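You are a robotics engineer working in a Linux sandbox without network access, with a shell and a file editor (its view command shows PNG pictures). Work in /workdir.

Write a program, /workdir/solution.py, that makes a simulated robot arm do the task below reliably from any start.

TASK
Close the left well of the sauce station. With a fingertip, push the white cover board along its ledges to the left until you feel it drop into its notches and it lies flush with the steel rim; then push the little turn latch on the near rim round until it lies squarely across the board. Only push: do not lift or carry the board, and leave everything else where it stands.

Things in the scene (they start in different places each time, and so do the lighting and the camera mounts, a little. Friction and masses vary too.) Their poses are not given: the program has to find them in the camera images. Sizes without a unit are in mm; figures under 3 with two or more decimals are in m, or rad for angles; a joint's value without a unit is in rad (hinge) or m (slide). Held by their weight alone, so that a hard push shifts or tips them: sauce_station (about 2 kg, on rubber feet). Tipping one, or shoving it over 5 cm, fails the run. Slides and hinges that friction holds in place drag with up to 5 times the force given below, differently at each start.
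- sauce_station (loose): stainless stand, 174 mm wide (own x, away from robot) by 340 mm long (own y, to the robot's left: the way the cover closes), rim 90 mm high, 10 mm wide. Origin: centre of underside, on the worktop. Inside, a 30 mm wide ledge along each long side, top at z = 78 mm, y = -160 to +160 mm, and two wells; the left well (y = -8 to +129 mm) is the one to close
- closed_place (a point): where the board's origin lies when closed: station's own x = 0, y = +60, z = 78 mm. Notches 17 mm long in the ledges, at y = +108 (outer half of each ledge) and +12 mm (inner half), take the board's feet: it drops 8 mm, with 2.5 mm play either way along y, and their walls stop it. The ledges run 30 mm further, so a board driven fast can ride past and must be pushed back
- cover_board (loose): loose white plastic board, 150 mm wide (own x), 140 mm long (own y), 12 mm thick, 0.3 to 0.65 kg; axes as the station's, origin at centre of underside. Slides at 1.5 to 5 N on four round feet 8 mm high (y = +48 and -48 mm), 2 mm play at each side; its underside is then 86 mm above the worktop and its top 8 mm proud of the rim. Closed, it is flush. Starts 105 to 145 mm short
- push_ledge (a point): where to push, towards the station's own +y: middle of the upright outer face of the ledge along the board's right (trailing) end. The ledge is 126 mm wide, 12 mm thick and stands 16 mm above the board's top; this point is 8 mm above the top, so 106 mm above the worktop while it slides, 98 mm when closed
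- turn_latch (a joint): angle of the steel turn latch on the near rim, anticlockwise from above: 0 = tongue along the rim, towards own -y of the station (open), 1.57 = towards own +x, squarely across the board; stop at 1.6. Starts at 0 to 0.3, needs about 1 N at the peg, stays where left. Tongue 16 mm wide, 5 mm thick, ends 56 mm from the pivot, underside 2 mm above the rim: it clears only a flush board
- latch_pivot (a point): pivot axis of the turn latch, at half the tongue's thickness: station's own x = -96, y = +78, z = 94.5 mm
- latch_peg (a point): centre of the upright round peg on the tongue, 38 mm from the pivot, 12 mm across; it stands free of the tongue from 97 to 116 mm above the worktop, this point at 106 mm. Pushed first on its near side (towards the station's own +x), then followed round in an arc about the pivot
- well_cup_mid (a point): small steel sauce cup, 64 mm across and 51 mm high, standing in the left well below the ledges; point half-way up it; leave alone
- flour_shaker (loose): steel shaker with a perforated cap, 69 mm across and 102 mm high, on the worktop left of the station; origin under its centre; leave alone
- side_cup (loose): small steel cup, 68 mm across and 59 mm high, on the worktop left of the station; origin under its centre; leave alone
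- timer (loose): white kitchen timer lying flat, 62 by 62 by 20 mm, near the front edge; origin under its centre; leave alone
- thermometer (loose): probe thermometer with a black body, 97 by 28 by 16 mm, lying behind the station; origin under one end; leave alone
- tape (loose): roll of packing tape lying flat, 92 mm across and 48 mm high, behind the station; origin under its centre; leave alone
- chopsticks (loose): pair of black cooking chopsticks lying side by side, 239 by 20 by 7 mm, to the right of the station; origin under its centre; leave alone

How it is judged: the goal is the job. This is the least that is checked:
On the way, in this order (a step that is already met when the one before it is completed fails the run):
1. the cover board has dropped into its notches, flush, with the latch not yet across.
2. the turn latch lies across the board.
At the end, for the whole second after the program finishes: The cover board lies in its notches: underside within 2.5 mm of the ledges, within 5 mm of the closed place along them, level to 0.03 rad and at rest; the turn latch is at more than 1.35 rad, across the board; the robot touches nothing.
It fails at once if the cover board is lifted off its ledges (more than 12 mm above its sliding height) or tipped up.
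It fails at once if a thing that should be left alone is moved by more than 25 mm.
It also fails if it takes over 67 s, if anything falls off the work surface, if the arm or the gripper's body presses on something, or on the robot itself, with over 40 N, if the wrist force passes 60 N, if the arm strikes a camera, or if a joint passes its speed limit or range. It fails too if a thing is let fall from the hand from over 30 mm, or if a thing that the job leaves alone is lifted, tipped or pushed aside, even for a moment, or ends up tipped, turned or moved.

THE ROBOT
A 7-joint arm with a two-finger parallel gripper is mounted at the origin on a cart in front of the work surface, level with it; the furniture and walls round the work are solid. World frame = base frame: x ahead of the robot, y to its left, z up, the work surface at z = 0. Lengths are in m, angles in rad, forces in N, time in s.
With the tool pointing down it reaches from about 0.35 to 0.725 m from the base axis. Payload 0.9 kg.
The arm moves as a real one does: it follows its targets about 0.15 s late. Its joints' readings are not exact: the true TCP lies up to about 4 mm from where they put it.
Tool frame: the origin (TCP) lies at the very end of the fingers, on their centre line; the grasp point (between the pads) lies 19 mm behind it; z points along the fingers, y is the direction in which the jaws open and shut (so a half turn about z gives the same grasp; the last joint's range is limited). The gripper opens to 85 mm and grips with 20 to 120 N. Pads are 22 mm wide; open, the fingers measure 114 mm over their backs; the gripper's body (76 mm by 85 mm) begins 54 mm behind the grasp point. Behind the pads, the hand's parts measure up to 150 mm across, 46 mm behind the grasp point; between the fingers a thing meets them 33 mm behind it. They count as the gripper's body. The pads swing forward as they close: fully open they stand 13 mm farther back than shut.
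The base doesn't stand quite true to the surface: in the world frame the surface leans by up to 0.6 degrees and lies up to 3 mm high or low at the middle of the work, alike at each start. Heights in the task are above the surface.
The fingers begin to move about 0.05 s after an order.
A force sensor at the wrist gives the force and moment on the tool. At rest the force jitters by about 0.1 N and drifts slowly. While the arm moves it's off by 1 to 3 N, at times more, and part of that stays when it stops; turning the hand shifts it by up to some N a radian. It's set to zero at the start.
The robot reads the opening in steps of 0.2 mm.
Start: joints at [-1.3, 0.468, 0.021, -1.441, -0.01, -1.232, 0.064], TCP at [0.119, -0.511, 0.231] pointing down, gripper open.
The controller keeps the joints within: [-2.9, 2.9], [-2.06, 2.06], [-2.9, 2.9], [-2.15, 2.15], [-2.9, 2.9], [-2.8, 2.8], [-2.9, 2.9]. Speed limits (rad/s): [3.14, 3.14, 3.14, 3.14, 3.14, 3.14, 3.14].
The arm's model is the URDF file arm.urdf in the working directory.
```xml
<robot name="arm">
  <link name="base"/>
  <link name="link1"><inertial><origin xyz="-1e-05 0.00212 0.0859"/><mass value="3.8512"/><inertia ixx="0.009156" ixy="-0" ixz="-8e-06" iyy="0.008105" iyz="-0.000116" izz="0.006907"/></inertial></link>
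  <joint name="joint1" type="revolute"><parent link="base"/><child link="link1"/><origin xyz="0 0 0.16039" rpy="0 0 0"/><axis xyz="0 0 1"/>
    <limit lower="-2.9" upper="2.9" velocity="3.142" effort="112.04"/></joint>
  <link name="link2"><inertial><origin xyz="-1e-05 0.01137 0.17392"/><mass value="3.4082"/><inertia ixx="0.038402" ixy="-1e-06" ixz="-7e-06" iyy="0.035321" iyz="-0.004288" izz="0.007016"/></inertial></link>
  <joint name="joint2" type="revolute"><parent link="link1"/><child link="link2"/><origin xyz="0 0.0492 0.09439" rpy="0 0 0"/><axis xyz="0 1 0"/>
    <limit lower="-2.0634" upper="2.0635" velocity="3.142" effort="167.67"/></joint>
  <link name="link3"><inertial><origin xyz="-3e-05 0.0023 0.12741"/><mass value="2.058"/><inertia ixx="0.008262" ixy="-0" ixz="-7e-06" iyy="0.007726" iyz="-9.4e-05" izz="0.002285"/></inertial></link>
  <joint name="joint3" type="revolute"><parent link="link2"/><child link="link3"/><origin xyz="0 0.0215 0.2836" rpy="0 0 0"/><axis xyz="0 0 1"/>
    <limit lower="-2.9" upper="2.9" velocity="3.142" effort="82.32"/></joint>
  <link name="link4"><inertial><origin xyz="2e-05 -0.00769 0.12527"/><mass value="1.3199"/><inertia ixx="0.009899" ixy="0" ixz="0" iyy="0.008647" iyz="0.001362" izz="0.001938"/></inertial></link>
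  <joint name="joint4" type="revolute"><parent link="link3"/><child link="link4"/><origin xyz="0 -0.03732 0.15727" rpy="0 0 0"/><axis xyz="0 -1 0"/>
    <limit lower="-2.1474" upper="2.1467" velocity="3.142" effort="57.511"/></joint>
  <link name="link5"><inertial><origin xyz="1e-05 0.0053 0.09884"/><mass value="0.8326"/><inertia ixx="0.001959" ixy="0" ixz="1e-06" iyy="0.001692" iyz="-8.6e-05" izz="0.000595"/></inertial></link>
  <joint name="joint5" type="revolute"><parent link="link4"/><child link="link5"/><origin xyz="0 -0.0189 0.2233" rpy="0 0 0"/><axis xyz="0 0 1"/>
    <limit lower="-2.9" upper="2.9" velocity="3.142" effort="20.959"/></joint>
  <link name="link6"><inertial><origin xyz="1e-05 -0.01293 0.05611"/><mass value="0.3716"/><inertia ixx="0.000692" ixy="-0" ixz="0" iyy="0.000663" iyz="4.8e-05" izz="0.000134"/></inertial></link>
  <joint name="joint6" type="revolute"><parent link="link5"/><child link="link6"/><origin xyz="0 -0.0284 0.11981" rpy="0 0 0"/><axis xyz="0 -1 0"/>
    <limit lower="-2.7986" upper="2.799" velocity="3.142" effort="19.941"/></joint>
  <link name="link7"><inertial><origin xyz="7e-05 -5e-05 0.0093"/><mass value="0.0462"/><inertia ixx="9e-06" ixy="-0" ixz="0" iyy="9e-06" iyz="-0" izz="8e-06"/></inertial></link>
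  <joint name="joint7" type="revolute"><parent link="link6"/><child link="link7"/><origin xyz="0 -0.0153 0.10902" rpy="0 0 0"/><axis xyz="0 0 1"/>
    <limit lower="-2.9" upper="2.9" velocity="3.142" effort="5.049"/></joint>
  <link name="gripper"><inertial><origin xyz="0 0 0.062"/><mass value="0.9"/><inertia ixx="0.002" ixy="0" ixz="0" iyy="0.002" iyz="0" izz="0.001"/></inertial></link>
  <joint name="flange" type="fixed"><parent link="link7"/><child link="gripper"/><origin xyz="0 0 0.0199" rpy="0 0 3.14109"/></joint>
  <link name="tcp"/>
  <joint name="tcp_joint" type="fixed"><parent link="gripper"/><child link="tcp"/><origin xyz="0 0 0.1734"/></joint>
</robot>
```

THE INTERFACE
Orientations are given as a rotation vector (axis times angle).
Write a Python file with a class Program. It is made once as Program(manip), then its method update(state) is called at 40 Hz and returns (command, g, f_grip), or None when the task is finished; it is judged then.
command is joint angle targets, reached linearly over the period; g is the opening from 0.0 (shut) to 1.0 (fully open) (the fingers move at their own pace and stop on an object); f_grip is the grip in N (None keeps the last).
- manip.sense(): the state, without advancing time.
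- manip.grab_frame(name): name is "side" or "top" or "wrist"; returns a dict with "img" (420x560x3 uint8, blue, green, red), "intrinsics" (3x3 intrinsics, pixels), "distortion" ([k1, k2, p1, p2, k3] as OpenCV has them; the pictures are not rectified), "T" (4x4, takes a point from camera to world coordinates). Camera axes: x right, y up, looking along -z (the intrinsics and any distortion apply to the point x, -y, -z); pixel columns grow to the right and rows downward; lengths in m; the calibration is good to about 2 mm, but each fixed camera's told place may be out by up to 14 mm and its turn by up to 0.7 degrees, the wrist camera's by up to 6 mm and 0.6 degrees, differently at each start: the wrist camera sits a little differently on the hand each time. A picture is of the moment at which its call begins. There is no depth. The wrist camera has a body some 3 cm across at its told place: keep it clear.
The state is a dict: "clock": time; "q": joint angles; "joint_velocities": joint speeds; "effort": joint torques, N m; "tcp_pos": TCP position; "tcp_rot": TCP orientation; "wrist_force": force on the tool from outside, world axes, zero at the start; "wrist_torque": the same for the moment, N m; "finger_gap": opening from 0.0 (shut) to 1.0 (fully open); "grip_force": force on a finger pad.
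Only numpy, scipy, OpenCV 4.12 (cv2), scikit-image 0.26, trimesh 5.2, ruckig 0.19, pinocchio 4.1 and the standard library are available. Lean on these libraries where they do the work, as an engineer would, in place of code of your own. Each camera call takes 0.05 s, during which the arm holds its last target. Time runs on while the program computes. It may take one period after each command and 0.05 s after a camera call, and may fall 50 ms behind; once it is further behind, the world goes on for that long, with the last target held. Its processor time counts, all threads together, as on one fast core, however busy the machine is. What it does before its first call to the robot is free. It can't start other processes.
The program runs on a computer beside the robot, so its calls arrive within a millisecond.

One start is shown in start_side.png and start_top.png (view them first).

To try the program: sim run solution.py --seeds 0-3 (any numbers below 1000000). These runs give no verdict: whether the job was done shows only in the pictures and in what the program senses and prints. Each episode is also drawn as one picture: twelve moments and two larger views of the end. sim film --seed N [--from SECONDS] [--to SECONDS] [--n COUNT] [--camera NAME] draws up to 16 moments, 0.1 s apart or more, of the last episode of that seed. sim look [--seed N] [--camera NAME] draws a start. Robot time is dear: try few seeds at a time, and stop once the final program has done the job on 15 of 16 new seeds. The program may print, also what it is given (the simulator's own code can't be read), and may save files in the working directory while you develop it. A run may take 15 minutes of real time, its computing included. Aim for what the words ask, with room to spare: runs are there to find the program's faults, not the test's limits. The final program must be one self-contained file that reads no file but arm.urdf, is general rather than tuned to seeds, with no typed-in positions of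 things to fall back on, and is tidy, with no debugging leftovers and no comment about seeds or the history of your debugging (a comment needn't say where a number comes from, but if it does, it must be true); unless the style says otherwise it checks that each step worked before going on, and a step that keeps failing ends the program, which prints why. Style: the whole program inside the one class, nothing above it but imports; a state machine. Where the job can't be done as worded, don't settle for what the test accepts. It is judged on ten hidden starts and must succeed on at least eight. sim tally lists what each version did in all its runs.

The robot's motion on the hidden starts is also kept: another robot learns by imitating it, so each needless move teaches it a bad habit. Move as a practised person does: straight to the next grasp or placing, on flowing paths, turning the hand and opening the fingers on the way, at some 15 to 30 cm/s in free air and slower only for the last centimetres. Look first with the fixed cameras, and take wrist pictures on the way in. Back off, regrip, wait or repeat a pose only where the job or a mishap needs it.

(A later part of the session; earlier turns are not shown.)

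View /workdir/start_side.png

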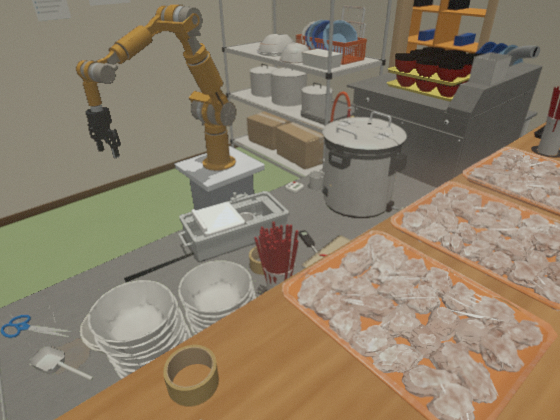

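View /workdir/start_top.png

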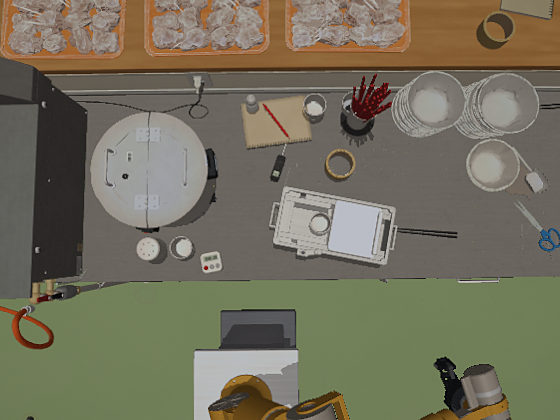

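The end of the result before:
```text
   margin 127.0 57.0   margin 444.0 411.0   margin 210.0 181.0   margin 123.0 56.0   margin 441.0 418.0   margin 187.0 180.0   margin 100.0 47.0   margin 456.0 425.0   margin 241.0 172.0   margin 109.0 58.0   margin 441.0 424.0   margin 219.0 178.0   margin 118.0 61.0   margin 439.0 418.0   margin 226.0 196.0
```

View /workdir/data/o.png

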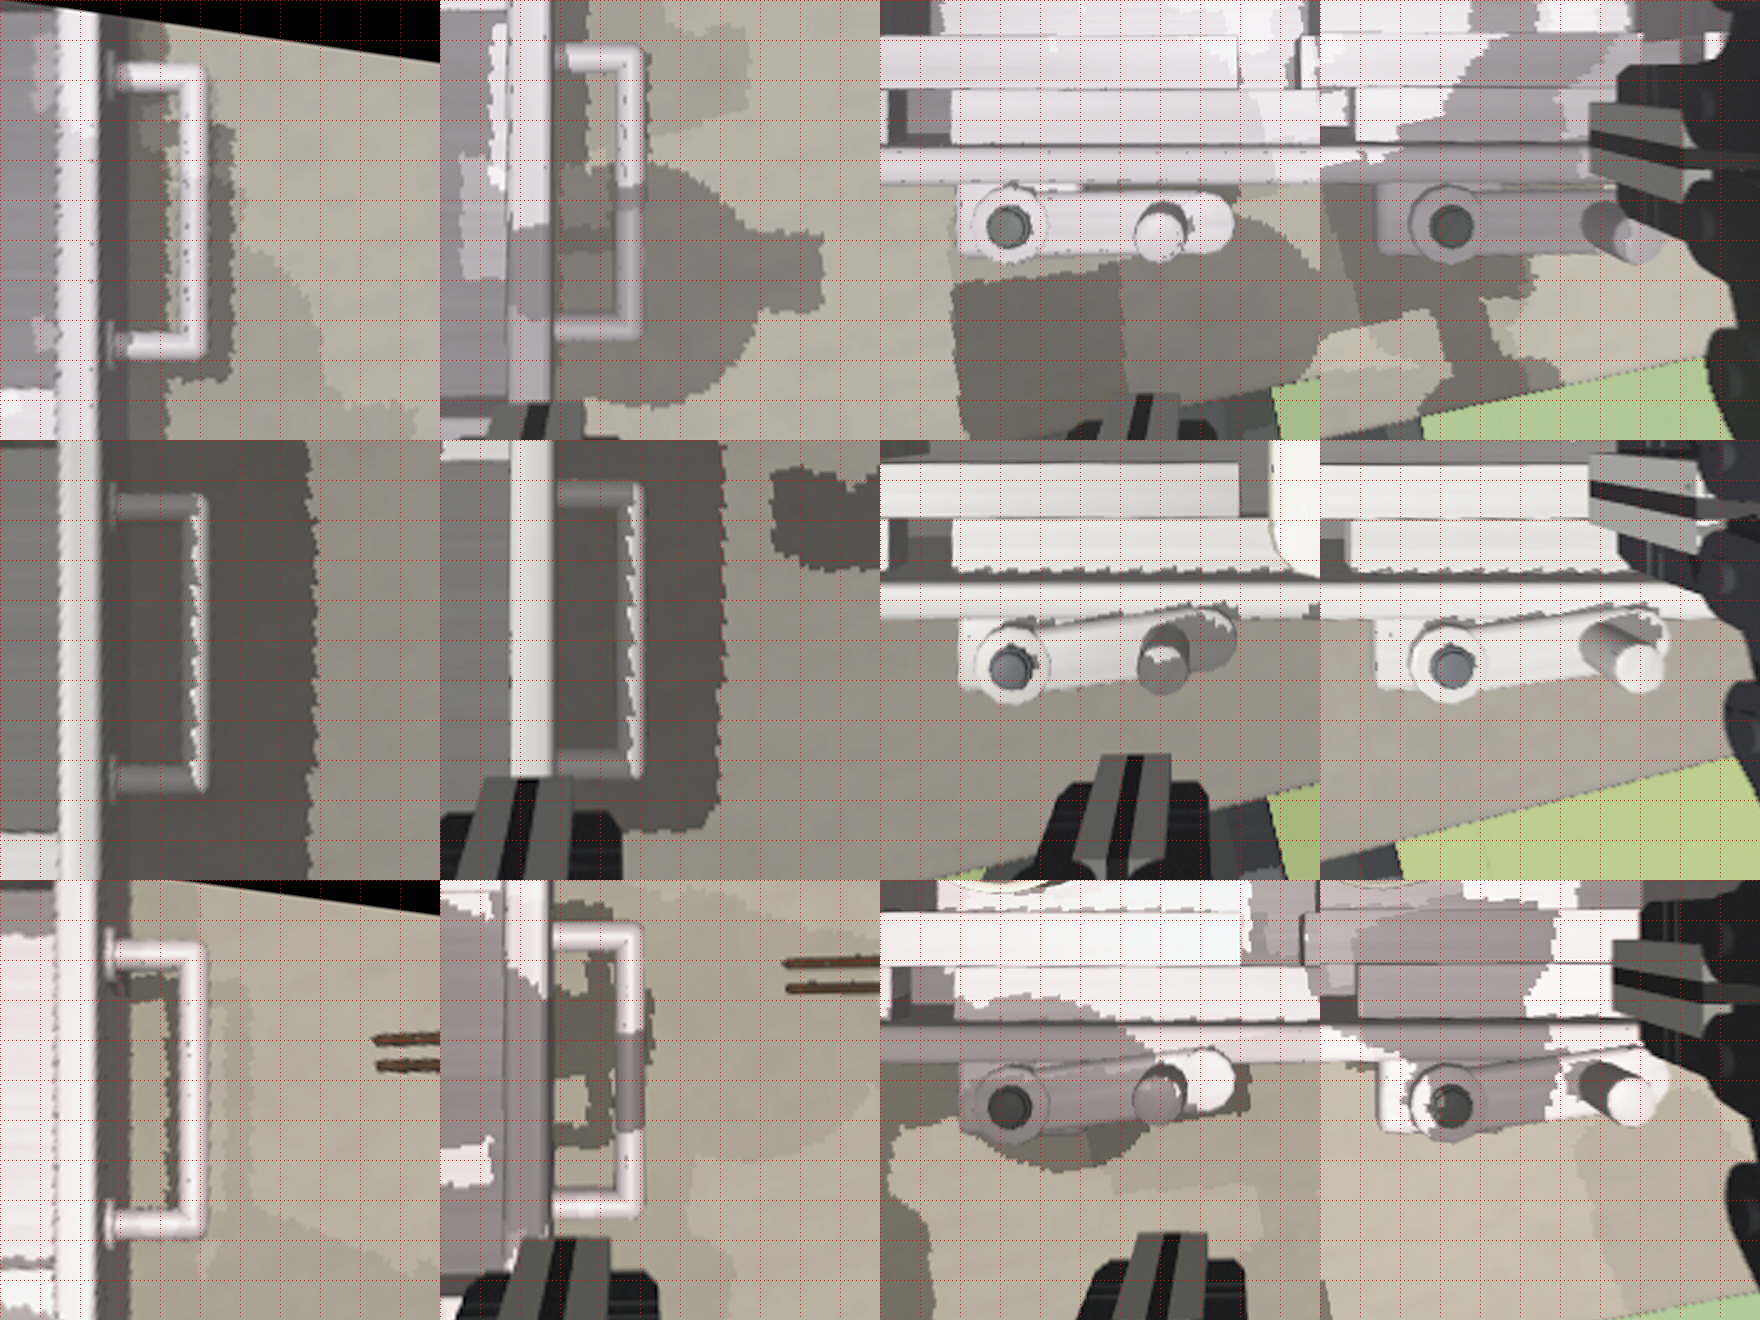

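```bash
cd /workdir; cat > solution.py <<'E'
import cv2
import numpy as np
import pinocchio as pin
from ruckig import InputParameter, OutputParameter, Result, Ruckig
from scipy.interpolate import BSpline, interp1d
from scipy.ndimage import gaussian_filter1d
from scipy.spatial.transform import Rotation


class Program:
    """Slides the cover board into its notches and turns the latch across it.

    LOCATE -> APPROACH -> PUSH_BOARD -> GO_TO_LATCH -> TURN_LATCH -> WITHDRAW -> DONE

    Each state is a generator that yields one command per period and returns the
    name of the next state. Fingertip poses are (x, y, z, yaw) in the station's
    frame, with the hand pointing down. The scene is found by fitting a model of
    its edges to the pictures.
    """

    PERIOD = 0.025
    GRIP = 40.0
    TRIES = 3

    # Scene vector: station pose in the world, board pose in the station, latch angle.
    X, Y, Z, ROLL, PITCH, YAW, BOARD_X, BOARD_Y, BOARD_Z, BOARD_YAW, LATCH = range(11)

    # Sizes, in the station's frame.
    RIM_X, RIM_Y, RIM_Z = 0.087, 0.170, 0.090
    BOARD_HALF_LENGTH, LEDGE_THICKNESS = 0.070, 0.012
    SLIDING_Z, CLOSED_Z, CLOSED_Y, NOTCH_PLAY = 0.086, 0.078, 0.060, 0.0025
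    SHORT_BY = (0.105, 0.145)
    PIVOT = np.array([-0.096, 0.078])
    PEG_ARM, PEG_RADIUS = 0.038, 0.006
    SQUARE = np.pi / 2

    # The shut fingers push the board with their back and the peg with their side.
    FINGER_BACK, FINGER_SIDE = 0.0145, 0.011
    OVER_RIM_Z, PUSH_Z, PEG_Z = 0.099, 0.092, 0.104
    LATCH_LEAD_IN = -0.17

    FREE_SPEED, PUSH_SPEED, TOUCH_SPEED, FEEL_SPEED = 0.28, 0.10, 0.03, 0.012
    TURN_RADIUS = 0.05  # path length that a radian of hand turn counts for
    WALL_RISE, FORCE_LIMIT = 3.0, 12.0

    def __init__(self, manip):
        cv2.setNumThreads(1)
        self.manip = manip
        self.arm = pin.buildModelFromUrdf("arm.urdf")
        self.arm_data = self.arm.createData()
        self.tcp = self.arm.getFrameId("tcp")
        self.build_edge_models()
        self.states = {
            "LOCATE": self.locate,
            "APPROACH": self.approach,
            "PUSH_BOARD": self.push_board,
            "GO_TO_LATCH": self.go_to_latch,
            "TURN_LATCH": self.turn_latch,
            "WITHDRAW": self.withdraw,
        }
        self.state = "LOCATE"
        self.steps = None
        self.sensed = None
        self.q = None  # joint targets
        self.tip = None  # fingertip target
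        self.speed = 0.0  # of the target along its path
        self.scene = None
        self.frame = None  # station pose that the motion uses; eases towards the scene's
        self.frame_rate = np.zeros(6)
        self.mount_shift = None
        self.failure = None

    def update(self, state):
        self.sensed = state
        while self.state != "DONE":
            if self.steps is None:
                self.steps = self.states[self.state]()
            try:
                return next(self.steps)
            except StopIteration as end:
                self.state, self.steps = end.value, None
        print(f"Stopped: {self.failure}." if self.failure else "Cover closed and latched.")
        return None

    # ---------------------------------------------------------------- states

    def locate(self):
        """Find station and board from above, and the wrist camera's true place on the hand."""
        self.q = np.array(self.sensed["q"])
        for _ in range(self.TRIES):
            if self.find_scene() and self.calibrate_wrist():
                self.frame = self.scene[:6].copy()
                self.tip = self.sensed_tip()
                return "APPROACH"
            yield self.q, 1.0, self.GRIP
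        self.failure = "could not make out the station or the fingers in the pictures"
        return "DONE"

    def approach(self):
        """Swing in and down behind the board, taking wrist pictures on the way."""
        y = self.touch_y(self.scene[self.BOARD_Y])
        path = self.curve([
            (-0.20, y - 0.045, 0.235, -0.25), (-0.06, y - 0.020, 0.220, 0),
            (0, y - 0.014, 0.190, 0), (0, y - 0.014, 0.125, 0),
            (0, y - 0.013, self.OVER_RIM_Z, 0), (0, y - 0.004, self.OVER_RIM_Z, 0)])
        pictures, found = 0, False
        legs = [(-0.10, self.FREE_SPEED, 0.16), (-0.025, 0.16, 0.07), (0, 0.07, self.TOUCH_SPEED)]
        for command in self.follow(path, legs):
            yield command
            x, _, z, _ = self.sensed_tip()
            if pictures == 0 and x > -0.055:
                pictures, found = 1, self.look(search=True)
            elif pictures == 1 and z < 0.165:
                pictures, found = 2, self.look(search=not found)
                if not found:
                    return self.give_up("the wrist camera could not confirm the station's place")
        return "PUSH_BOARD"

    def push_board(self):
        """Slide the board along, then creep until the walls of the notches stop it."""
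        wall = self.touch_y(self.CLOSED_Y + self.NOTCH_PLAY)
        path = self.curve([(0, wall - 0.105, self.OVER_RIM_Z, 0), (0, wall - 0.06, self.PUSH_Z, 0),
                           (0, wall - 0.03, self.PUSH_Z, 0), (0, wall + 0.008, self.PUSH_Z, 0)])
        touch = self.touch_y(self.scene[self.BOARD_Y]) + 0.002 - self.tip[1]
        legs = [(max(touch, 0.002), self.TOUCH_SPEED, self.TOUCH_SPEED),
                (-0.016, self.PUSH_SPEED, self.FEEL_SPEED), (0, self.FEEL_SPEED, 0)]
        free = self.resistance(np.pi / 2)
        drag = []
        for command in self.follow(path, legs):
            yield command
            force = self.resistance(np.pi / 2) - free
            if force > self.FORCE_LIMIT:
                break
            if self.sensed_tip()[1] < wall - 0.006:
                drag.append(force)
            elif force > np.median(drag[-20:]) + self.WALL_RISE:
                break
        return "GO_TO_LATCH"

    def go_to_latch(self):
        """Hop over to the near side of the peg, checking on the way that the board lies flush."""
        x, y, z, _ = self.tip
        start = self.behind_peg(self.LATCH_LEAD_IN)
        path = self.curve([(x, y - 0.008, z + 0.001, 0), (x - 0.010, y - 0.010, 0.120, 0),
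                           (-0.075, 0.015, 0.140, 0), start + (-0.006, -0.002, 0.030, 0.05),
                           start + (-0.004, 0, 0.008, 0), start])
        self.scene[[self.BOARD_Y, self.BOARD_Z]] = self.CLOSED_Y + self.NOTCH_PLAY, self.CLOSED_Z
        self.speed, looked = 0.0, False
        for command in self.follow(path, [(-0.02, 0.20, 0.07), (0, 0.07, 0.02)]):
            yield command
            if not looked and self.sensed_tip()[0] < -0.092:
                looked = True
                self.look_at_board()
        return "TURN_LATCH"

    def turn_latch(self):
        """Follow the peg round its arc with the side of the fingers."""
        path = self.curve([self.behind_peg(a) for a in np.linspace(self.LATCH_LEAD_IN, self.SQUARE, 25)[1:]])
        free = self.resistance(0)
        for command in self.follow(path, [(-0.008, 0.08, 0.02), (0, 0.02, 0)]):
            yield command
        for _ in range(10):
            yield self.command(self.tip)
        self.look_at_latch()
        return "WITHDRAW"

    def withdraw(self):
        """Ease off whatever the fingers were pushing and lift the hand clear."""
        back = np.array([-np.cos(self.tip[3]), -np.sin(self.tip[3]), 0, 0])
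        up = np.array([0, 0, 1, 0])
        path = self.curve([self.tip + 0.006 * back, self.tip + 0.010 * back + 0.015 * up,
                           self.tip + 0.012 * back + 0.06 * up])
        yield from self.follow(path, [(0, 0.18, 0)])
        for _ in range(8):
            yield self.command(self.tip)
        return "DONE"

    def give_up(self, reason):
        self.failure = reason
        return "WITHDRAW"

    # ---------------------------------------------------------------- motion

    def touch_y(self, board_y):
        """Fingertip y at which the fingers touch the board's trailing end."""
        return board_y - self.BOARD_HALF_LENGTH - self.FINGER_BACK

    def behind_peg(self, angle):
        """Fingertip pose that just touches the peg with the latch at this angle."""
        along, ahead = np.array([np.sin(angle), -np.cos(angle)]), np.array([np.cos(angle), np.sin(angle)])
        xy = self.PIVOT + self.PEG_ARM * along - (self.PEG_RADIUS + self.FINGER_SIDE) * ahead
        return np.r_[xy, self.PEG_Z, angle]

    def curve(self, points):
        """Smooth path from the present target past these control points, as a function of length."""
        points = np.vstack([self.tip, *points])
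        degree = min(3, len(points) - 1)
        knots = np.r_[[0] * degree, np.linspace(0, 1, len(points) - degree + 1), [1] * degree]
        poses = BSpline(knots, points, degree)(np.linspace(0, 1, 400))
        steps = np.linalg.norm(np.diff(poses, axis=0) * (1, 1, 1, self.TURN_RADIUS), axis=1)
        return interp1d(np.r_[0, np.cumsum(steps)], poses, axis=0, fill_value="extrapolate")

    def follow(self, path, legs):
        """Yield commands along a path. A leg is (end, top speed, end speed); an end
        above zero counts from the path's start, any other back from its end."""
        planner, goal, now = Ruckig(1, self.PERIOD), InputParameter(1), OutputParameter(1)
        goal.current_position, goal.current_velocity = [0.0], [self.speed]
        goal.max_acceleration, goal.max_jerk = [0.7], [8.0]
        for end, top_speed, end_speed in legs:
            goal.target_position = [end if end > 0 else path.x[-1] + end]
            goal.max_velocity, goal.target_velocity = [top_speed], [end_speed]
            result = Result.Working
            while result == Result.Working:
                result = planner.update(goal, now)
                now.pass_to_input(goal)
                self.speed = now.new_velocity[0]
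                yield self.command(path(now.new_position[0]))

    def command(self, tip):
        """Joint targets for a fingertip pose, with the fingers shut."""
        rate = 9.0
        self.frame_rate += self.PERIOD * (rate ** 2 * (self.scene[:6] - self.frame) - 2 * rate * self.frame_rate)
        self.frame += self.PERIOD * self.frame_rate
        self.tip = np.array(tip)
        position = self.moved(self.transform(self.frame), self.tip[:3])
        rotation = Rotation.from_euler("xz", [np.pi, self.frame[self.YAW] + self.tip[3]]).as_matrix()
        for _ in range(3):
            jacobian = pin.computeFrameJacobian(self.arm, self.arm_data, self.q, self.tcp, pin.LOCAL_WORLD_ALIGNED)
            hand = pin.updateFramePlacement(self.arm, self.arm_data, self.tcp)
            error = np.r_[position - hand.translation, pin.log3(rotation @ hand.rotation.T)]
            free = [0, 1, 3, 4, 5, 6]  # joint 3 stays put, which keeps the elbow upright
            self.q[free] += np.linalg.solve(jacobian[:, free], error)
        return self.q.copy(), 0.0, self.GRIP

    def sensed_hand(self):
        hand = np.eye(4)
        hand[:3, :3] = Rotation.from_rotvec(self.sensed["tcp_rot"]).as_matrix()
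        hand[:3, 3] = self.sensed["tcp_pos"]
        return hand

    def sensed_tip(self):
        hand = self.sensed_hand()
        position = self.moved(np.linalg.inv(self.transform(self.frame)), hand[:3, 3])
        return np.r_[position, np.arctan2(hand[1, 0], hand[0, 0]) - self.frame[self.YAW]]

    def resistance(self, heading):
        """Force on the hand against a push with this heading in the station's frame."""
        heading += self.frame[self.YAW]
        return -self.sensed["wrist_force"][:2] @ (np.cos(heading), np.sin(heading))

    @staticmethod
    def transform(pose):
        """4x4 matrix of (x, y, z, roll, pitch, yaw)."""
        matrix = np.eye(4)
        matrix[:3, :3] = pin.rpy.rpyToMatrix(*map(float, pose[3:6]))
        matrix[:3, 3] = pose[:3]
        return matrix

    @staticmethod
    def moved(matrix, points):
        return points @ matrix[:3, :3].T + matrix[:3, 3]

    # ---------------------------------------------------------------- looking

    def find_scene(self):
        """Station and board from the top camera."""
        view = self.view("top")
        score, x, y, yaw = self.find_rim(view)
        scene = np.zeros(11)
        scene[[self.X, self.Y, self.YAW]] = x, y, yaw
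        scene[[self.BOARD_Y, self.BOARD_Z]] = self.CLOSED_Y - np.mean(self.SHORT_BY), self.SLIDING_Z
        scene, _ = self.fit(view, self.station_model, scene, {self.X: 0.01, self.Y: 0.01, self.Z: 0.02, self.YAW: 0.03})
        slack = np.ptp(self.SHORT_BY) / 2 + 0.004
        scene, = self.search(view, self.board_model, scene, {self.BOARD_Y: np.arange(-slack, slack, 0.001)})
        scene[self.Z] = 0.0
        self.scene = scene
        return score > 0.6

    def find_rim(self, view):
        """Best bright rectangle of the rim's size within reach: (score up to 1, x, y, yaw)."""
        cell, size, centre, clip = 0.004, 280, np.array([0.55, 0.0]), 0.07
        grid = (np.mgrid[:size, :size].transpose(1, 2, 0) - size / 2) * cell + centre
        pixels = self.project(view, np.dstack([grid, np.full((size, size), self.RIM_Z)]))
        plan = cv2.remap(view["log"], pixels.astype("f4"), None, cv2.INTER_LINEAR, borderMode=cv2.BORDER_REPLICATE)
        plan = cv2.GaussianBlur(plan, (0, 0), 0.8)
        rows, columns = round(self.RIM_X / cell), round(self.RIM_Y / cell)
        found = []
        for degrees in np.arange(-36.0, 37.0, 2.0):
            turn = cv2.getRotationMatrix2D((size / 2, size / 2), -degrees, 1)
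            turned = cv2.warpAffine(plan, turn, (size, size), borderMode=cv2.BORDER_REPLICATE)
            sides = cv2.blur(np.clip(cv2.Sobel(turned, -1, 0, 1, scale=1 / 8), -clip, clip), (2 * columns + 1, 1))
            ends = cv2.blur(np.clip(cv2.Sobel(turned, -1, 1, 0, scale=1 / 8), -clip, clip), (1, 2 * rows + 1))
            score = (np.roll(sides, rows, 0) - np.roll(sides, -rows, 0)
                     + np.roll(ends, columns, 1) - np.roll(ends, -columns, 1))
            _, best, _, place = cv2.minMaxLoc(score)
            place = (cv2.invertAffineTransform(turn) @ (*place, 1))[::-1]
            found.append((best / (4 * clip), *((place - size / 2) * cell + centre), np.radians(degrees)))
        return max(found)

    def calibrate_wrist(self):
        """How far the wrist camera sits from its told place, from where it sees the open pads."""
        self.sensed = self.manip.sense()
        hand, view = self.sensed_hand(), self.view("wrist")

        def model(shift):
            return [(self.pad_edges, hand @ self.transform(np.r_[-shift, 0, 0, 0]))]

        shift, = self.search(view, model, np.zeros(3), dict.fromkeys(range(3), np.arange(-8, 9) / 1000))
        self.mount_shift, match = self.fit(view, model, shift, dict.fromkeys(range(3), 0.004))
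        return match > 0.5

    def look(self, search):
        """Refine station and board from a wrist picture; search first if they may be far off."""
        view = self.wrist_view()
        guesses, spread = [self.scene], 0.003
        if search:
            offsets = np.arange(-36, 37, 2) / 1000
            guesses, spread = self.search(view, self.scene_model, self.scene, {self.X: offsets, self.Y: offsets}, 3), 0.006
        scene, match = max((self.fit(view, self.scene_model, guess, self.slack(spread)) for guess in guesses),
                           key=lambda result: result[1])
        if match > 0.45:
            self.scene = scene
        return match > 0.45

    def look_at_board(self):
        view = self.wrist_view()
        self.scene, match = self.fit(view, self.scene_model, self.scene, {**self.slack(0.002), self.BOARD_Z: 0.005})

    def look_at_latch(self):
        view = self.wrist_view()
        self.scene[self.LATCH] = self.SQUARE
        self.scene, match = self.fit(view, self.latched_model, self.scene, {**self.slack(0.002), self.LATCH: 0.1})

    def slack(self, spread):
        """How far a wrist picture is expected to move each entry of the scene vector."""
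        return {self.X: spread, self.Y: spread, self.Z: spread / 2, self.ROLL: 0.004, self.PITCH: 0.004,
                self.YAW: 3 * spread, self.BOARD_X: 0.0015, self.BOARD_Y: 0.004, self.BOARD_YAW: 0.01}

    def view(self, name):
        """A picture with its log brightness; steel and worktop differ most in blue."""
        view = dict(self.manip.grab_frame(name))
        view["log"] = np.log(view["img"][..., 0].astype("f4") + 10)
        return view

    def wrist_view(self):
        """A wrist picture with the camera's place corrected and the shut hand blanked out."""
        hand, view = self.sensed_hand(), self.view("wrist")
        view["T"] = np.array(view["T"])
        view["T"][:3, 3] += hand[:3, :3] @ self.mount_shift
        outline = np.array([(-36, -4), (36, -4), (42, 40), (85, 38), (330, 190), (-330, 190), (-105, 40), (-58, 42)])
        fingertip = self.project(view, self.moved(hand, np.array([self.FINGER_SIDE, 0, 0])))
        mask = cv2.fillPoly(np.zeros(view["log"].shape, "u1"), [(outline + fingertip).astype("i4")], 1)
        view["log"][mask > 0] = np.nan
        return view

    # ---------------------------------------------------------------- edge models

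    def build_edge_models(self):
        """An edge is (start, end, outward direction, rounding radius, contrast), in mm. Contrast
        is +1 where the thing is brighter than what lies outside it, -1 darker, 0 either."""

        def rectangle(half_x, half_y, top, radius, facing):
            x, y, z = half_x - facing * radius, half_y - facing * radius, top - radius
            end_x, end_y = half_x - 12, half_y - 12
            return [edge for s in (-1, 1) for edge in (
                ((s * x, -end_y, z), (s * x, end_y, z), (s * facing, 0, 0), radius, 1),
                ((-end_x, s * y, z), (end_x, s * y, z), (0, s * facing, 0), radius, 1))]

        def arc(x, y, z, radius, angles, contrast):
            rays = np.c_[np.cos(angles), np.sin(angles), 0 * angles]
            return [((x, y, z) + radius * a, (x, y, z) + radius * b, a + b, 0, contrast) for a, b in zip(rays, rays[1:])]

        handle = [edge for s in (-1, 1) for edge in (
            ((-31, -187.7, 50), (31, -187.7, 50), (0, s, 0), 3.3, 1),
            ((-35, -173, 50), (-35, -184, 50), (s, 0, 0), 3.3, 1),
            ((35, -173, 50), (35, -184, 50), (s, 0, 0), 3.3, 1))]
        pivot_bolt = arc(*1000 * self.PIVOT, 99, 5, np.linspace(0, 2 * np.pi, 17), -1)
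        self.station_edges = self.sample(
            rectangle(87, 170, 90, 3, 1) + rectangle(77, 160, 90, 3, -1) + handle + pivot_bolt, 5)
        ledge = [((-55, -66, 24), (55, -66, 24), (0, -1, 0), 4, 1), ((-55, -62, 24), (55, -62, 24), (0, 1, 0), 4, 1)]
        self.board_edges = self.sample(rectangle(75, 70, 12, 4, 1) + ledge, 5)
        tongue = [((s * 6, -22, 95), (s * 6, -48, 95), (s, 0, 0), 2, -1) for s in (-1, 1)]
        self.latch_edges = self.sample(tongue + arc(0, -48, 95, 8, np.linspace(-np.pi, 0, 13), -1), 1.5)
        self.pad_edges = self.sample([edge for s in (-1, 1) for edge in (
            ((9, s * 42.5, -13), (-9, s * 42.5, -13), (0, -s, 0), 0, -1),
            ((-10.4, s * 42.5, -15), (-10.4, s * 42.5, -33), (0, -s, 0), 0, -1),
            ((10.4, s * 44.5, -15), (10.4, s * 44.5, -48), (0, s, 0), 0, -1),
            ((10.4, s * 49.7, -15), (10.4, s * 49.7, -48), (0, s, 0), 0, 0),
            ((9.8, s * 43, -13), (9.8, s * 49, -13), (1, 0, 0), 0, 0))], 1.5)

    @staticmethod
    def sample(edges, spacing):
        """Rows of (point, direction, outward direction, radius, contrast) along edges, in m."""
        rows = []
        for start, end, outward, radius, contrast in edges:
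            span = np.subtract(end, start)
            length = np.linalg.norm(span)
            count = max(1, round(length / spacing))
            for share in (np.arange(count) + 0.5) / count:
                rows.append([*(start + share * span) / 1000, *span / length, *outward, radius / 1000, contrast])
        return np.array(rows)

    def station_model(self, scene):
        return [(self.station_edges, self.transform(scene))]

    def board_model(self, scene):
        board = np.r_[scene[self.BOARD_X:self.BOARD_Z + 1], 0, 0, scene[self.BOARD_YAW]]
        return [(self.board_edges, self.transform(scene) @ self.transform(board))]

    def latch_model(self, scene):
        latch = np.r_[self.PIVOT, 0, 0, 0, scene[self.LATCH]]
        return [(self.latch_edges, self.transform(scene) @ self.transform(latch))]

    def scene_model(self, scene):
        return self.station_model(scene) + self.board_model(scene)

    def latched_model(self, scene):
        return self.scene_model(scene) + self.latch_model(scene)

    # ---------------------------------------------------------------- edge fitting

    @staticmethod
    def project(view, points):
        local = (points - view["T"][:3, 3]) @ view["T"][:3, :3]
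        plane = local[..., :2] / local[..., 2:] * (-1, 1)
        k1, k2 = view["distortion"][:2]
        r2 = (plane ** 2).sum(-1, keepdims=True)
        return plane * (1 + k1 * r2 + k2 * r2 ** 2) * np.diag(view["intrinsics"])[:2] + view["intrinsics"][:2, 2]

    def trace(self, view, parts):
        """Where the model's edge points show in a picture, and their outward normals there."""
        points = np.vstack([self.moved(pose, edges[:, :3]) for edges, pose in parts])
        along = np.vstack([edges[:, 3:6] @ pose[:3, :3].T for edges, pose in parts])
        outward = np.vstack([edges[:, 6:9] @ pose[:3, :3].T for edges, pose in parts])
        radius = np.vstack([edges[:, 9:10] for edges, _ in parts])

        def facing(vectors, towards):
            sign = np.sign((vectors * towards).sum(1, keepdims=True))
            return vectors * sign / np.linalg.norm(vectors, axis=1, keepdims=True)

        # A rounded edge shows as its silhouette or, if its side faces the camera, where the shading turns.
        normal = facing(np.cross(along, points - view["T"][:3, 3]), outward)
        normal = np.where(normal[:, 2:] * radius < 0, 0.85 * outward + (0, 0, 0.53), normal)
        points = points + radius * normal
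        pixels = self.project(view, points)
        tangent = self.project(view, points + 1e-3 * along) - pixels
        return pixels, facing(tangent[:, ::-1] * (1, -1), self.project(view, points + 1e-3 * normal) - pixels)

    def scan(self, view, model, values, free, reach):
        """Scan across each edge point. Returns how the points move with the free values,
        the strength and offset of the picture's edges on each scan, and which points are in sight."""
        parts = model(values)
        pixels, normals = self.trace(view, parts)
        contrast = np.vstack([edges[:, 10:] for edges, _ in parts])
        nudges = 1e-4 * np.eye(len(values))[free]
        jacobian = np.stack([((self.trace(view, model(values + nudge))[0] - pixels) * normals).sum(1)
                             for nudge in nudges], 1) / 1e-4
        offsets = np.arange(-reach - 2, reach + 3)
        lines = (pixels[:, None] + offsets[:, None] * normals[:, None]).astype("f4")
        sideways = (normals[:, None, ::-1] * (1, -1)).astype("f4")
        profile = np.mean([cv2.remap(view["log"], lines + step * sideways, None, cv2.INTER_LINEAR, borderValue=np.nan)
                           for step in (-2, 0, 2)], 0)
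        fall = (profile[:, :-2] - profile[:, 2:]) / 2
        in_sight = np.isfinite(fall[:, reach + 1])
        fall = np.nan_to_num(np.where(contrast == 0, abs(fall), np.maximum(fall * contrast, 0)))
        before, here, after = fall[:, :-2], fall[:, 1:-1], fall[:, 2:]
        peak = (here > before) & (here >= after)
        strength = peak * here ** 2 / (here ** 2 + 0.025 ** 2)
        subpixel = peak * (before - after) / np.where(peak, 2 * (before - 2 * here + after), 1)
        return jacobian, strength, offsets[2:-2] + subpixel, in_sight

    def search(self, view, model, values, steps, count=1):
        """The best few distinct guesses on a grid of changes to some of the values."""
        free, reach = list(steps), 70
        jacobian, strength, _, _ = self.scan(view, model, values, free, reach)
        grid = np.stack(np.meshgrid(*steps.values()), -1).reshape(-1, len(free))
        shifts = np.clip(np.rint(jacobian @ grid.T).astype(int) + reach, 0, 2 * reach)
        score = np.take_along_axis(gaussian_filter1d(strength, 1.5, axis=1), shifts, 1).sum(0)
        guesses = np.tile(values, (count, 1))
        for guess in guesses:
            best = grid[score.argmax()]
            guess[free] += best
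            score[abs(grid - best).max(1) < 0.005] = 0
        return guesses

    def fit(self, view, model, guess, slack):
        """Robust least squares on the nearest edges, each free value held to its guess by its
        slack. Returns the values and the share of the edge points in sight that found an edge."""
        free, scale = list(slack), np.array(list(slack.values()))
        values = guess.copy()
        for tolerances in ((3, 2.5, 2, 2), (1.5, 1, 1, 1)):
            jacobian, strength, offsets, in_sight = self.scan(view, model, values, free, 8)
            jacobian, step, rows = jacobian * scale, np.zeros(len(free)), np.arange(len(strength))
            for tolerance in tolerances:
                weights = strength * np.exp(-0.5 * ((offsets - (jacobian @ step)[:, None]) / tolerance) ** 2)
                nearest = rows, weights.argmax(1)
                weighted = jacobian.T * weights[nearest] / 3 ** 2
                step = np.linalg.solve(weighted @ jacobian + np.eye(len(free)),
                                       weighted @ offsets[nearest] + (guess - values)[free] / scale)
            values[free] += step * scale
        return values, weights[nearest][in_sight].sum() / max(in_sight.sum(), 20)
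E
cat > devtail.py <<'E'

import pickle, time
np.set_printoptions(precision=1, suppress=True, linewidth=170)
Base = Program
class Program(Base):
    def __init__(s, m):
        super().__init__(m); s.log = []; s.fits = []; s.prev = None
    def fit(s, view, model, guess, slack):
        r = super().fit(view, model, guess, slack)
        s.fits.append(dict(view=view, model=model.__name__, guess=guess.copy(), res=r[0].copy(), match=r[1], state=s.state, t=s.sensed['clock'], tip=s.sensed_tip() if s.tip is not None else None))
        return r
    def update(s, st):
        t = time.process_time(); r = super().update(st); dt = time.process_time() - t
        if s.tip is not None:
            s.log.append(dict(t=st['clock'], state=s.state, tip=s.tip.copy(), real=s.sensed_tip(), F=st['wrist_force'].copy(), yaw=s.frame[5], q=st['q'].copy(), p=st['tcp_pos'].copy(), dt=dt))
        if s.state != s.prev: print(f"{st['clock']:.2f} {s.state}", s.sensed_tip()*1e3 if s.tip is not None else ''); s.prev = s.state
        if r is None:
            for f in s.fits: print(' ', f"{f['t']:.2f}", f['model'], f['res']*1e3, round(f['match'], 2))
            pickle.dump(dict(log=s.log, fits=s.fits), open(f"runs/r{s.fits[0]['res'][0]*1e5:.0f}.pkl", 'wb')); print(f"r{s.fits[0]['res'][0]*1e5:.0f}")
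        return r
E
cat > plot.py <<'E'
import pickle,sys,glob,os,numpy as np,cv2
import solution
P=solution.Program(None)
N=sorted(glob.glob('runs/*.pkl'),key=os.path.getmtime)[-int(sys.argv[1]):]
def panel(t,ys,lo,hi,title,w=600,h=300):
    im=np.full((h,w,3),255,'u1'); X=lambda x:(x-t.min())/np.ptp(t)*(w-40)+35; Y=lambda y:h-15-(y-lo)/(hi-lo)*(h-20)
    for y in np.linspace(lo,hi,9): cv2.line(im,(30,int(Y(y))),(w,int(Y(y))),(220,)*3); cv2.putText(im,f'{y:.0f}',(0,int(Y(y))+4),0,.4,(0,0,0))
    for x in np.linspace(t.min(),t.max(),9): cv2.putText(im,f'{x:.1f}',(int(X(x))-20,h-2),0,.4,(0,0,0))
    for y,c in zip(ys,[(0,0,255),(0,160,0),(255,0,0),(0,0,0)]): cv2.polylines(im,[np.c_[X(t),Y(y)].astype('i4')],False,c,1,cv2.LINE_AA)
    cv2.putText(im,title,(40,15),0,.5,(0,0,0)); return im
rows=[];pics=[]
for n in N:
    d=pickle.load(open(n,'rb')); L=d['log']; A={k:np.array([l[k] for l in L]) for k in L[0]}; t=A['t']; c,s=np.cos(A['yaw']),np.sin(A['yaw']); F=A['F']
    F=-np.c_[c*F[:,0]+s*F[:,1],-s*F[:,0]+c*F[:,1],F[:,2]]; v=np.r_[0,np.linalg.norm(np.diff(A['p'],axis=0),axis=1)/np.diff(t)]
    e=t[A['state']=='PUSH_BOARD'].max(); m=(t>e-1.6)&(t<e+.5)
    rows.append(np.hstack([panel(t,F.T,-4,12,n+' Fxyz'),panel(t[m],[*F[m].T,(A['real'][m,1]*1e3+22)/2+8],-4,12,'wall; black 8+(y+22)/2'),panel(t,[v*100,A['dt']*100],0,32,'cm/s, cpu/10ms')]))
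    r=[]
    last={f['t']:None for f in d['fits'][2:]}
    for f in d['fits'][2:]:
        if last[f['t']] is None or f['match']>last[f['t']]['match']: last[f['t']]=f
    for f in list(last.values())[-4:]:
        im=(255*(f['view']['img']/255.)**.7).astype('u1')
        for u in P.trace(f['view'],getattr(P,f['model'])(f['res']))[0]:
            if 0<=u[0]<559 and 0<=u[1]<419: im[int(u[1]+.5),int(u[0]+.5)]=(0,0,255)
        r.append(im[:340])
    pics.append(np.hstack(r+[r[0]*0]*(4-len(r))))
cv2.imwrite('data/plot.png',np.vstack(rows)); cv2.imwrite('data/fits.png',np.vstack(pics))
E
mkdir -p runs; cat solution.py devtail.py > dev.py; sim run dev.py --seeds 3-4 && python3 plot.py 2
```

```text
seed 3: ran (11.54 s, 0.12 s of it while the program computed)
  peaks (forces smoothed over 0.04 s; joint_speed as a share of its limit): {'wrist_N': 7.17, 'joint_speed': 0.36}
  printed:
    0.00 APPROACH [ -387.4  -276.5   230.9 -1273.3]
    2.99 PUSH_BOARD [  -0.1 -165.5  102.2   -0.6]
    5.64 GO_TO_LATCH [ -0.1 -20.8  92.   -0.4]
    7.14 TURN_LATCH [-120.2   42.8  110.6 -165. ]
    9.29 WITHDRAW [ -58.2   61.3  103.8 1568.5]
    Cover closed and latched.
    10.24 DONE [ -58.1   48.9  162.9 1572.7]
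      0.00 station_model [ 524.7 -261.9   12.4    0.     0.   -68.6    0.   -65.    86.     0.     0. ] 0.82
      0.17 model [-0.4  1.   3.9] 0.94
      1.89 scene_model [ 526.5 -249.8   -0.5    1.9   -0.1  -77.7   -0.4  -68.3   86.    -0.9    0. ] 0.61
      1.89 scene_model [ 526.5 -249.9   -1.1    1.1    0.1  -76.8   -0.4  -73.6   86.    -0.8    0. ] 0.58
      1.89 scene_model [ 528.  -228.6   -1.     0.7    0.1  -75.7   -0.4  -73.1   86.    -1.9    0. ] 0.47
      2.34 scene_model [ 526.1 -250.2   -0.3    2.7    0.3  -75.6   -0.9  -68.5   86.     0.8    0. ] 0.49
      6.62 scene_model [ 525.6 -250.2   -0.     3.3    0.7  -75.1   -0.2   62.2   77.6   -0.9    0. ] 0.7
      9.29 latched_model [ 524.  -250.8   -1.2    1.4    0.8  -79.2    0.7   62.7   77.6   -1.5 1600.1] 0.74
    r52466
seed 4: ran (11.4 s, 0.05 s of it while the program computed)
  peaks (forces smoothed over 0.04 s; joint_speed as a share of its limit): {'wrist_N': 6.67, 'joint_speed': 0.37}
  printed:
    0.00 APPROACH [ -324.7  -382.9   230.9 -1120.6]
    2.92 PUSH_BOARD [  -0.1 -167.7  102.6   -0.4]
    5.50 GO_TO_LATCH [ -0.1 -21.5  92.   -0.4]
    7.00 TURN_LATCH [-120.4   43.1  110.6 -166.1]
    9.15 WITHDRAW [ -58.6   60.8  103.6 1568.6]
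    Cover closed and latched.
    10.10 DONE [ -57.9   49.1  163.2 1571.9]
      0.00 station_model [ 520.  -209.    -5.     0.     0.  -221.4    0.   -65.    86.     0.     0. ] 0.87
      0.10 model [-1.   1.1 -3.4] 0.91
      1.82 scene_model [ 532.3 -213.4   -0.5    2.3   -0.  -212.7   -0.   -71.    86.    -1.     0. ] 0.72
      1.82 scene_model [ 539.5 -180.2   -0.8    0.4    0.1 -213.6    0.   -75.8   86.     0.5    0. ] 0.52
      1.82 scene_model [ 529.9 -224.6   -0.9    0.7    0.  -212.2   -0.   -75.4   86.    -0.8    0. ] 0.48
      2.30 scene_model [ 532.3 -213.     0.3    4.5    0.2 -213.9    0.6  -71.3   86.    -2.8    0. ] 0.76
      6.47 scene_model [ 532.2 -213.5    0.2    4.7    0.7 -212.7    0.    62.4   78.    -1.3    0. ] 0.82
      9.15 latched_model [ 531.1 -213.8   -1.1    2.5    1.3 -214.6    0.7   62.4   78.     0.8 1581.5] 0.83
    r52000
seed 3 drawn, picture: /workdir/pics/film_16_3.png
seed 4 drawn, picture: /workdir/pics/film_16_4.png
2 run
```

View /workdir/data/plot.png

View /workdir/data/fits.png

View /workdir/pics/film_16_3.png

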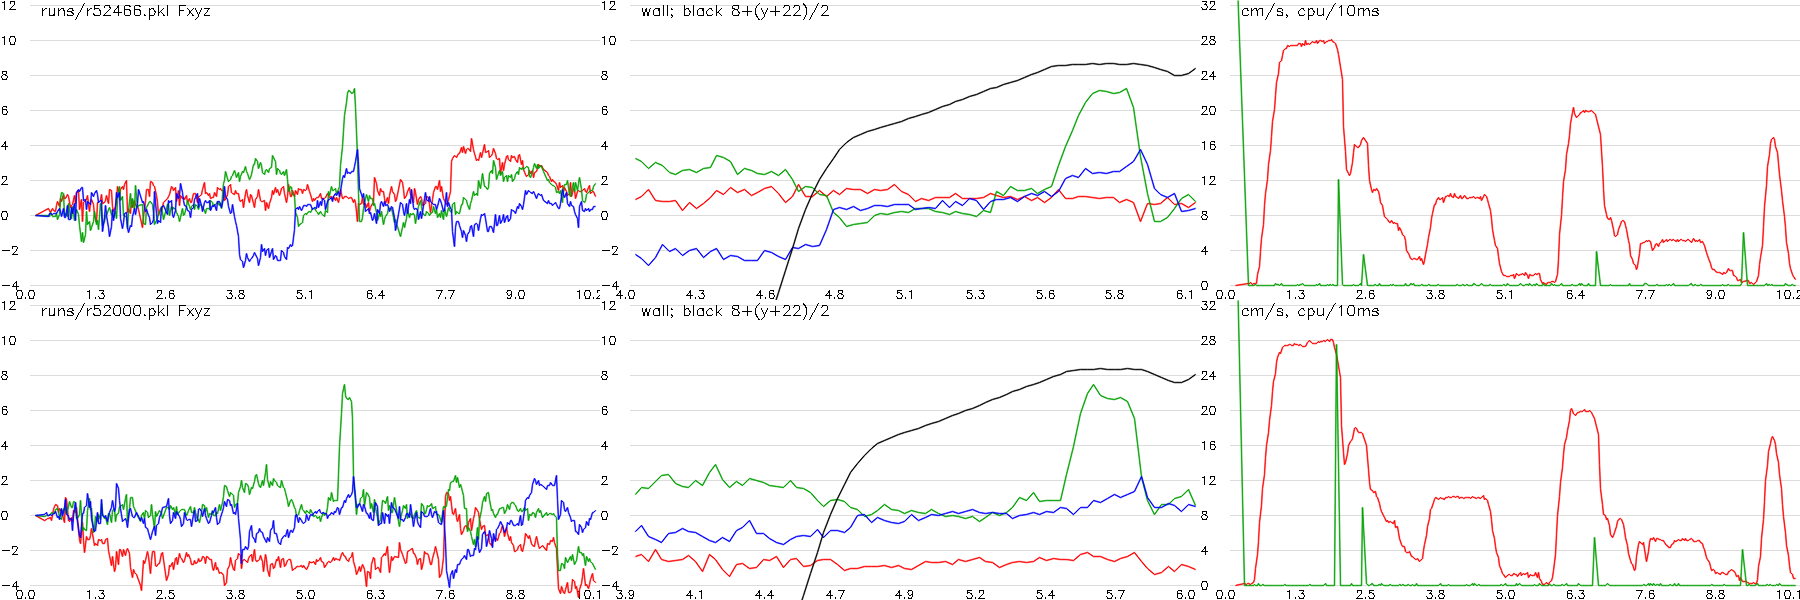

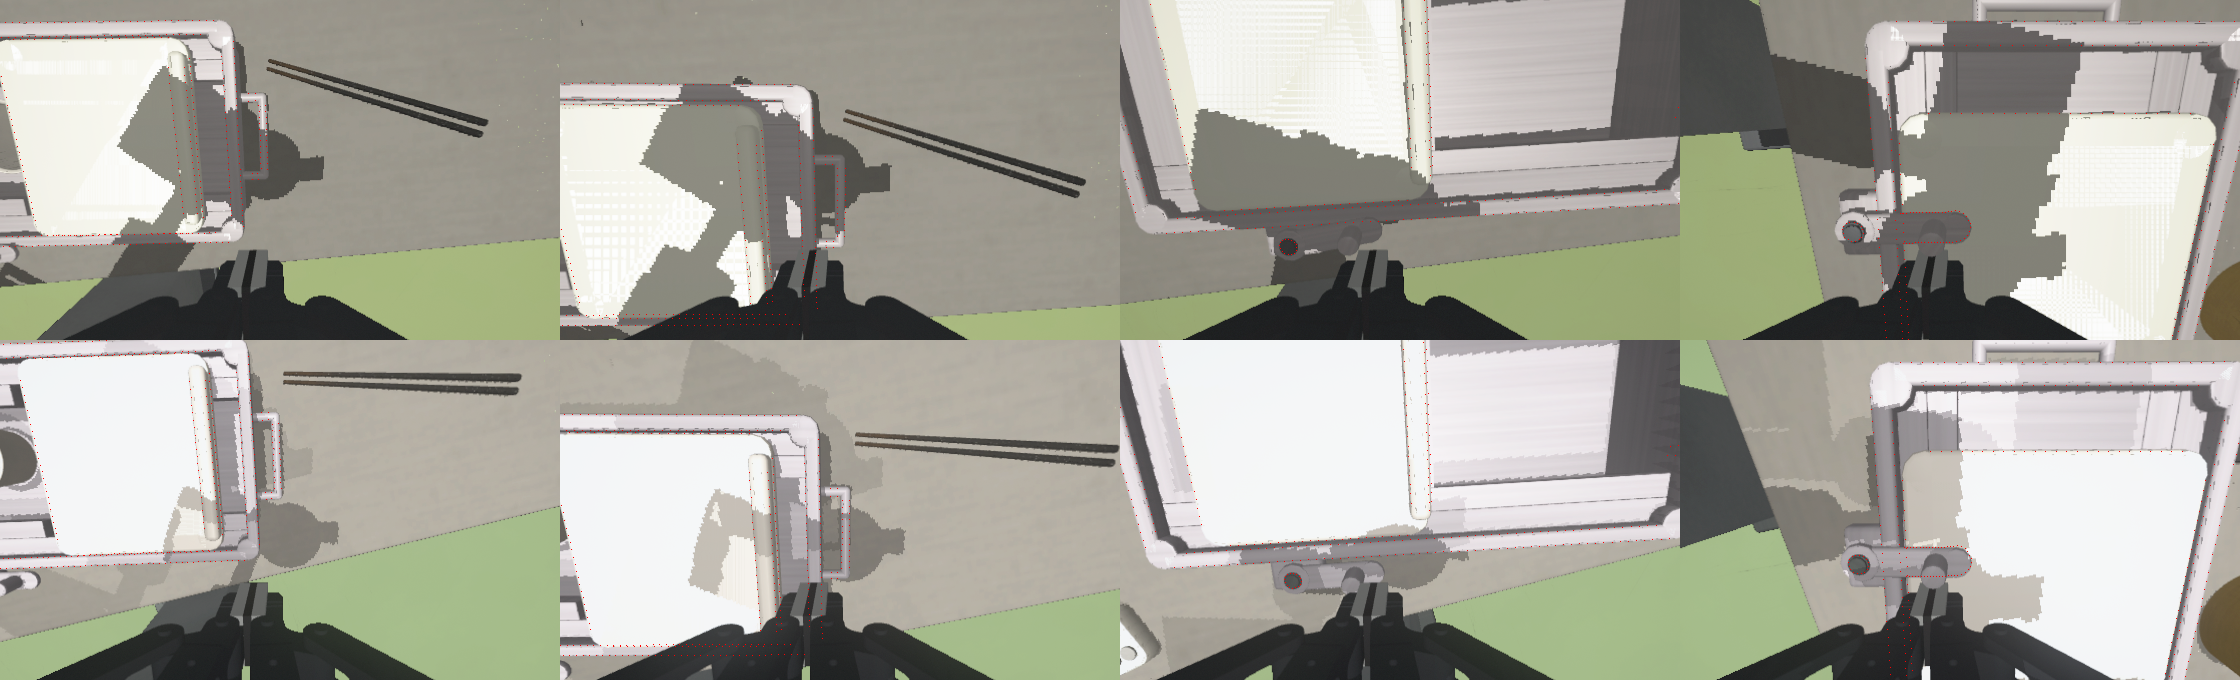

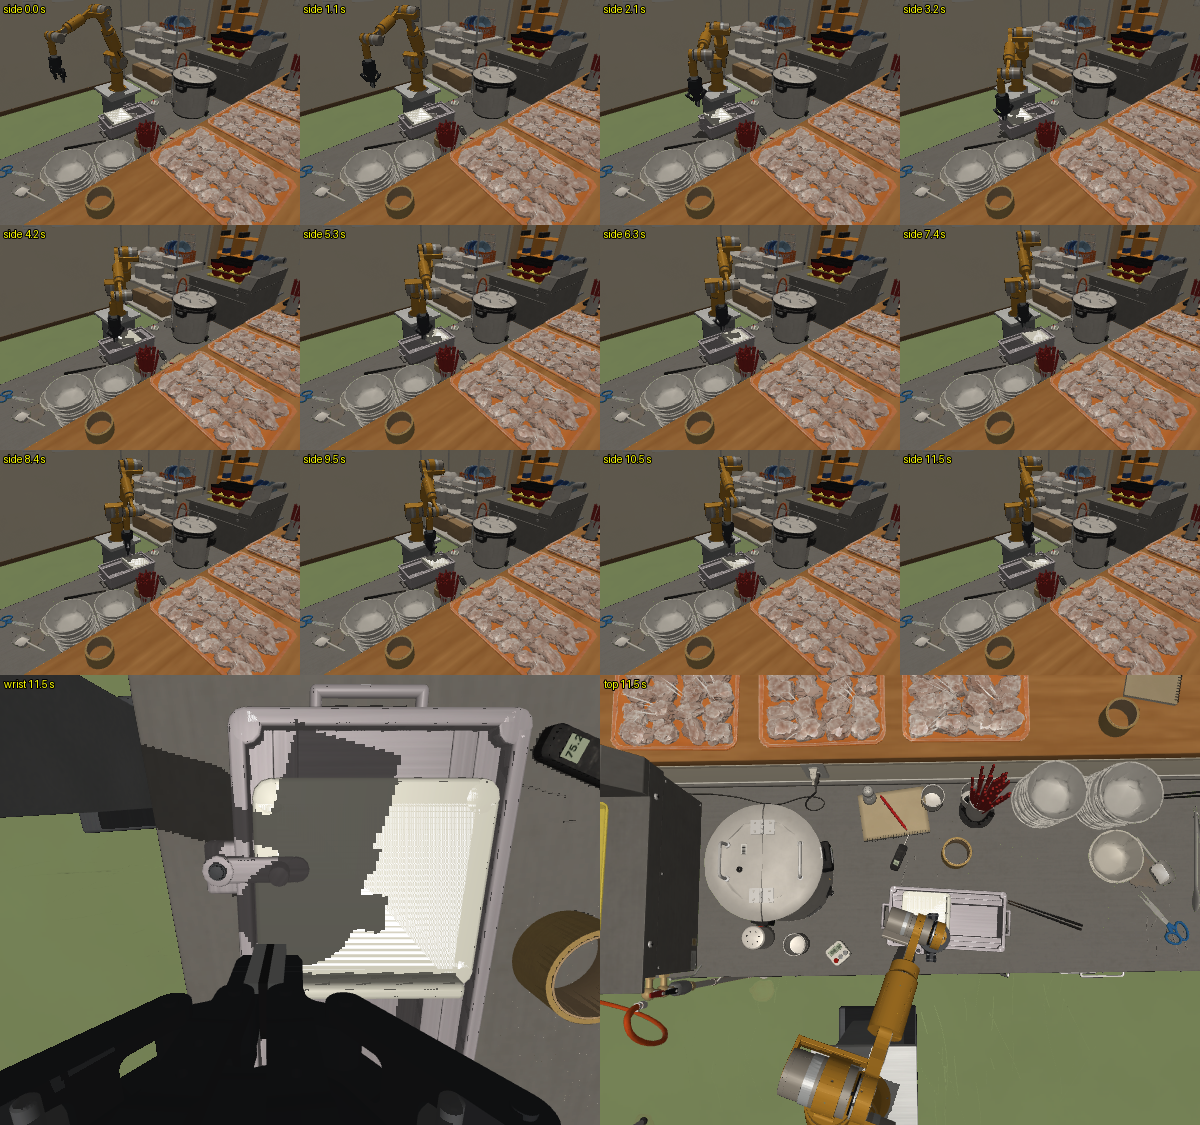

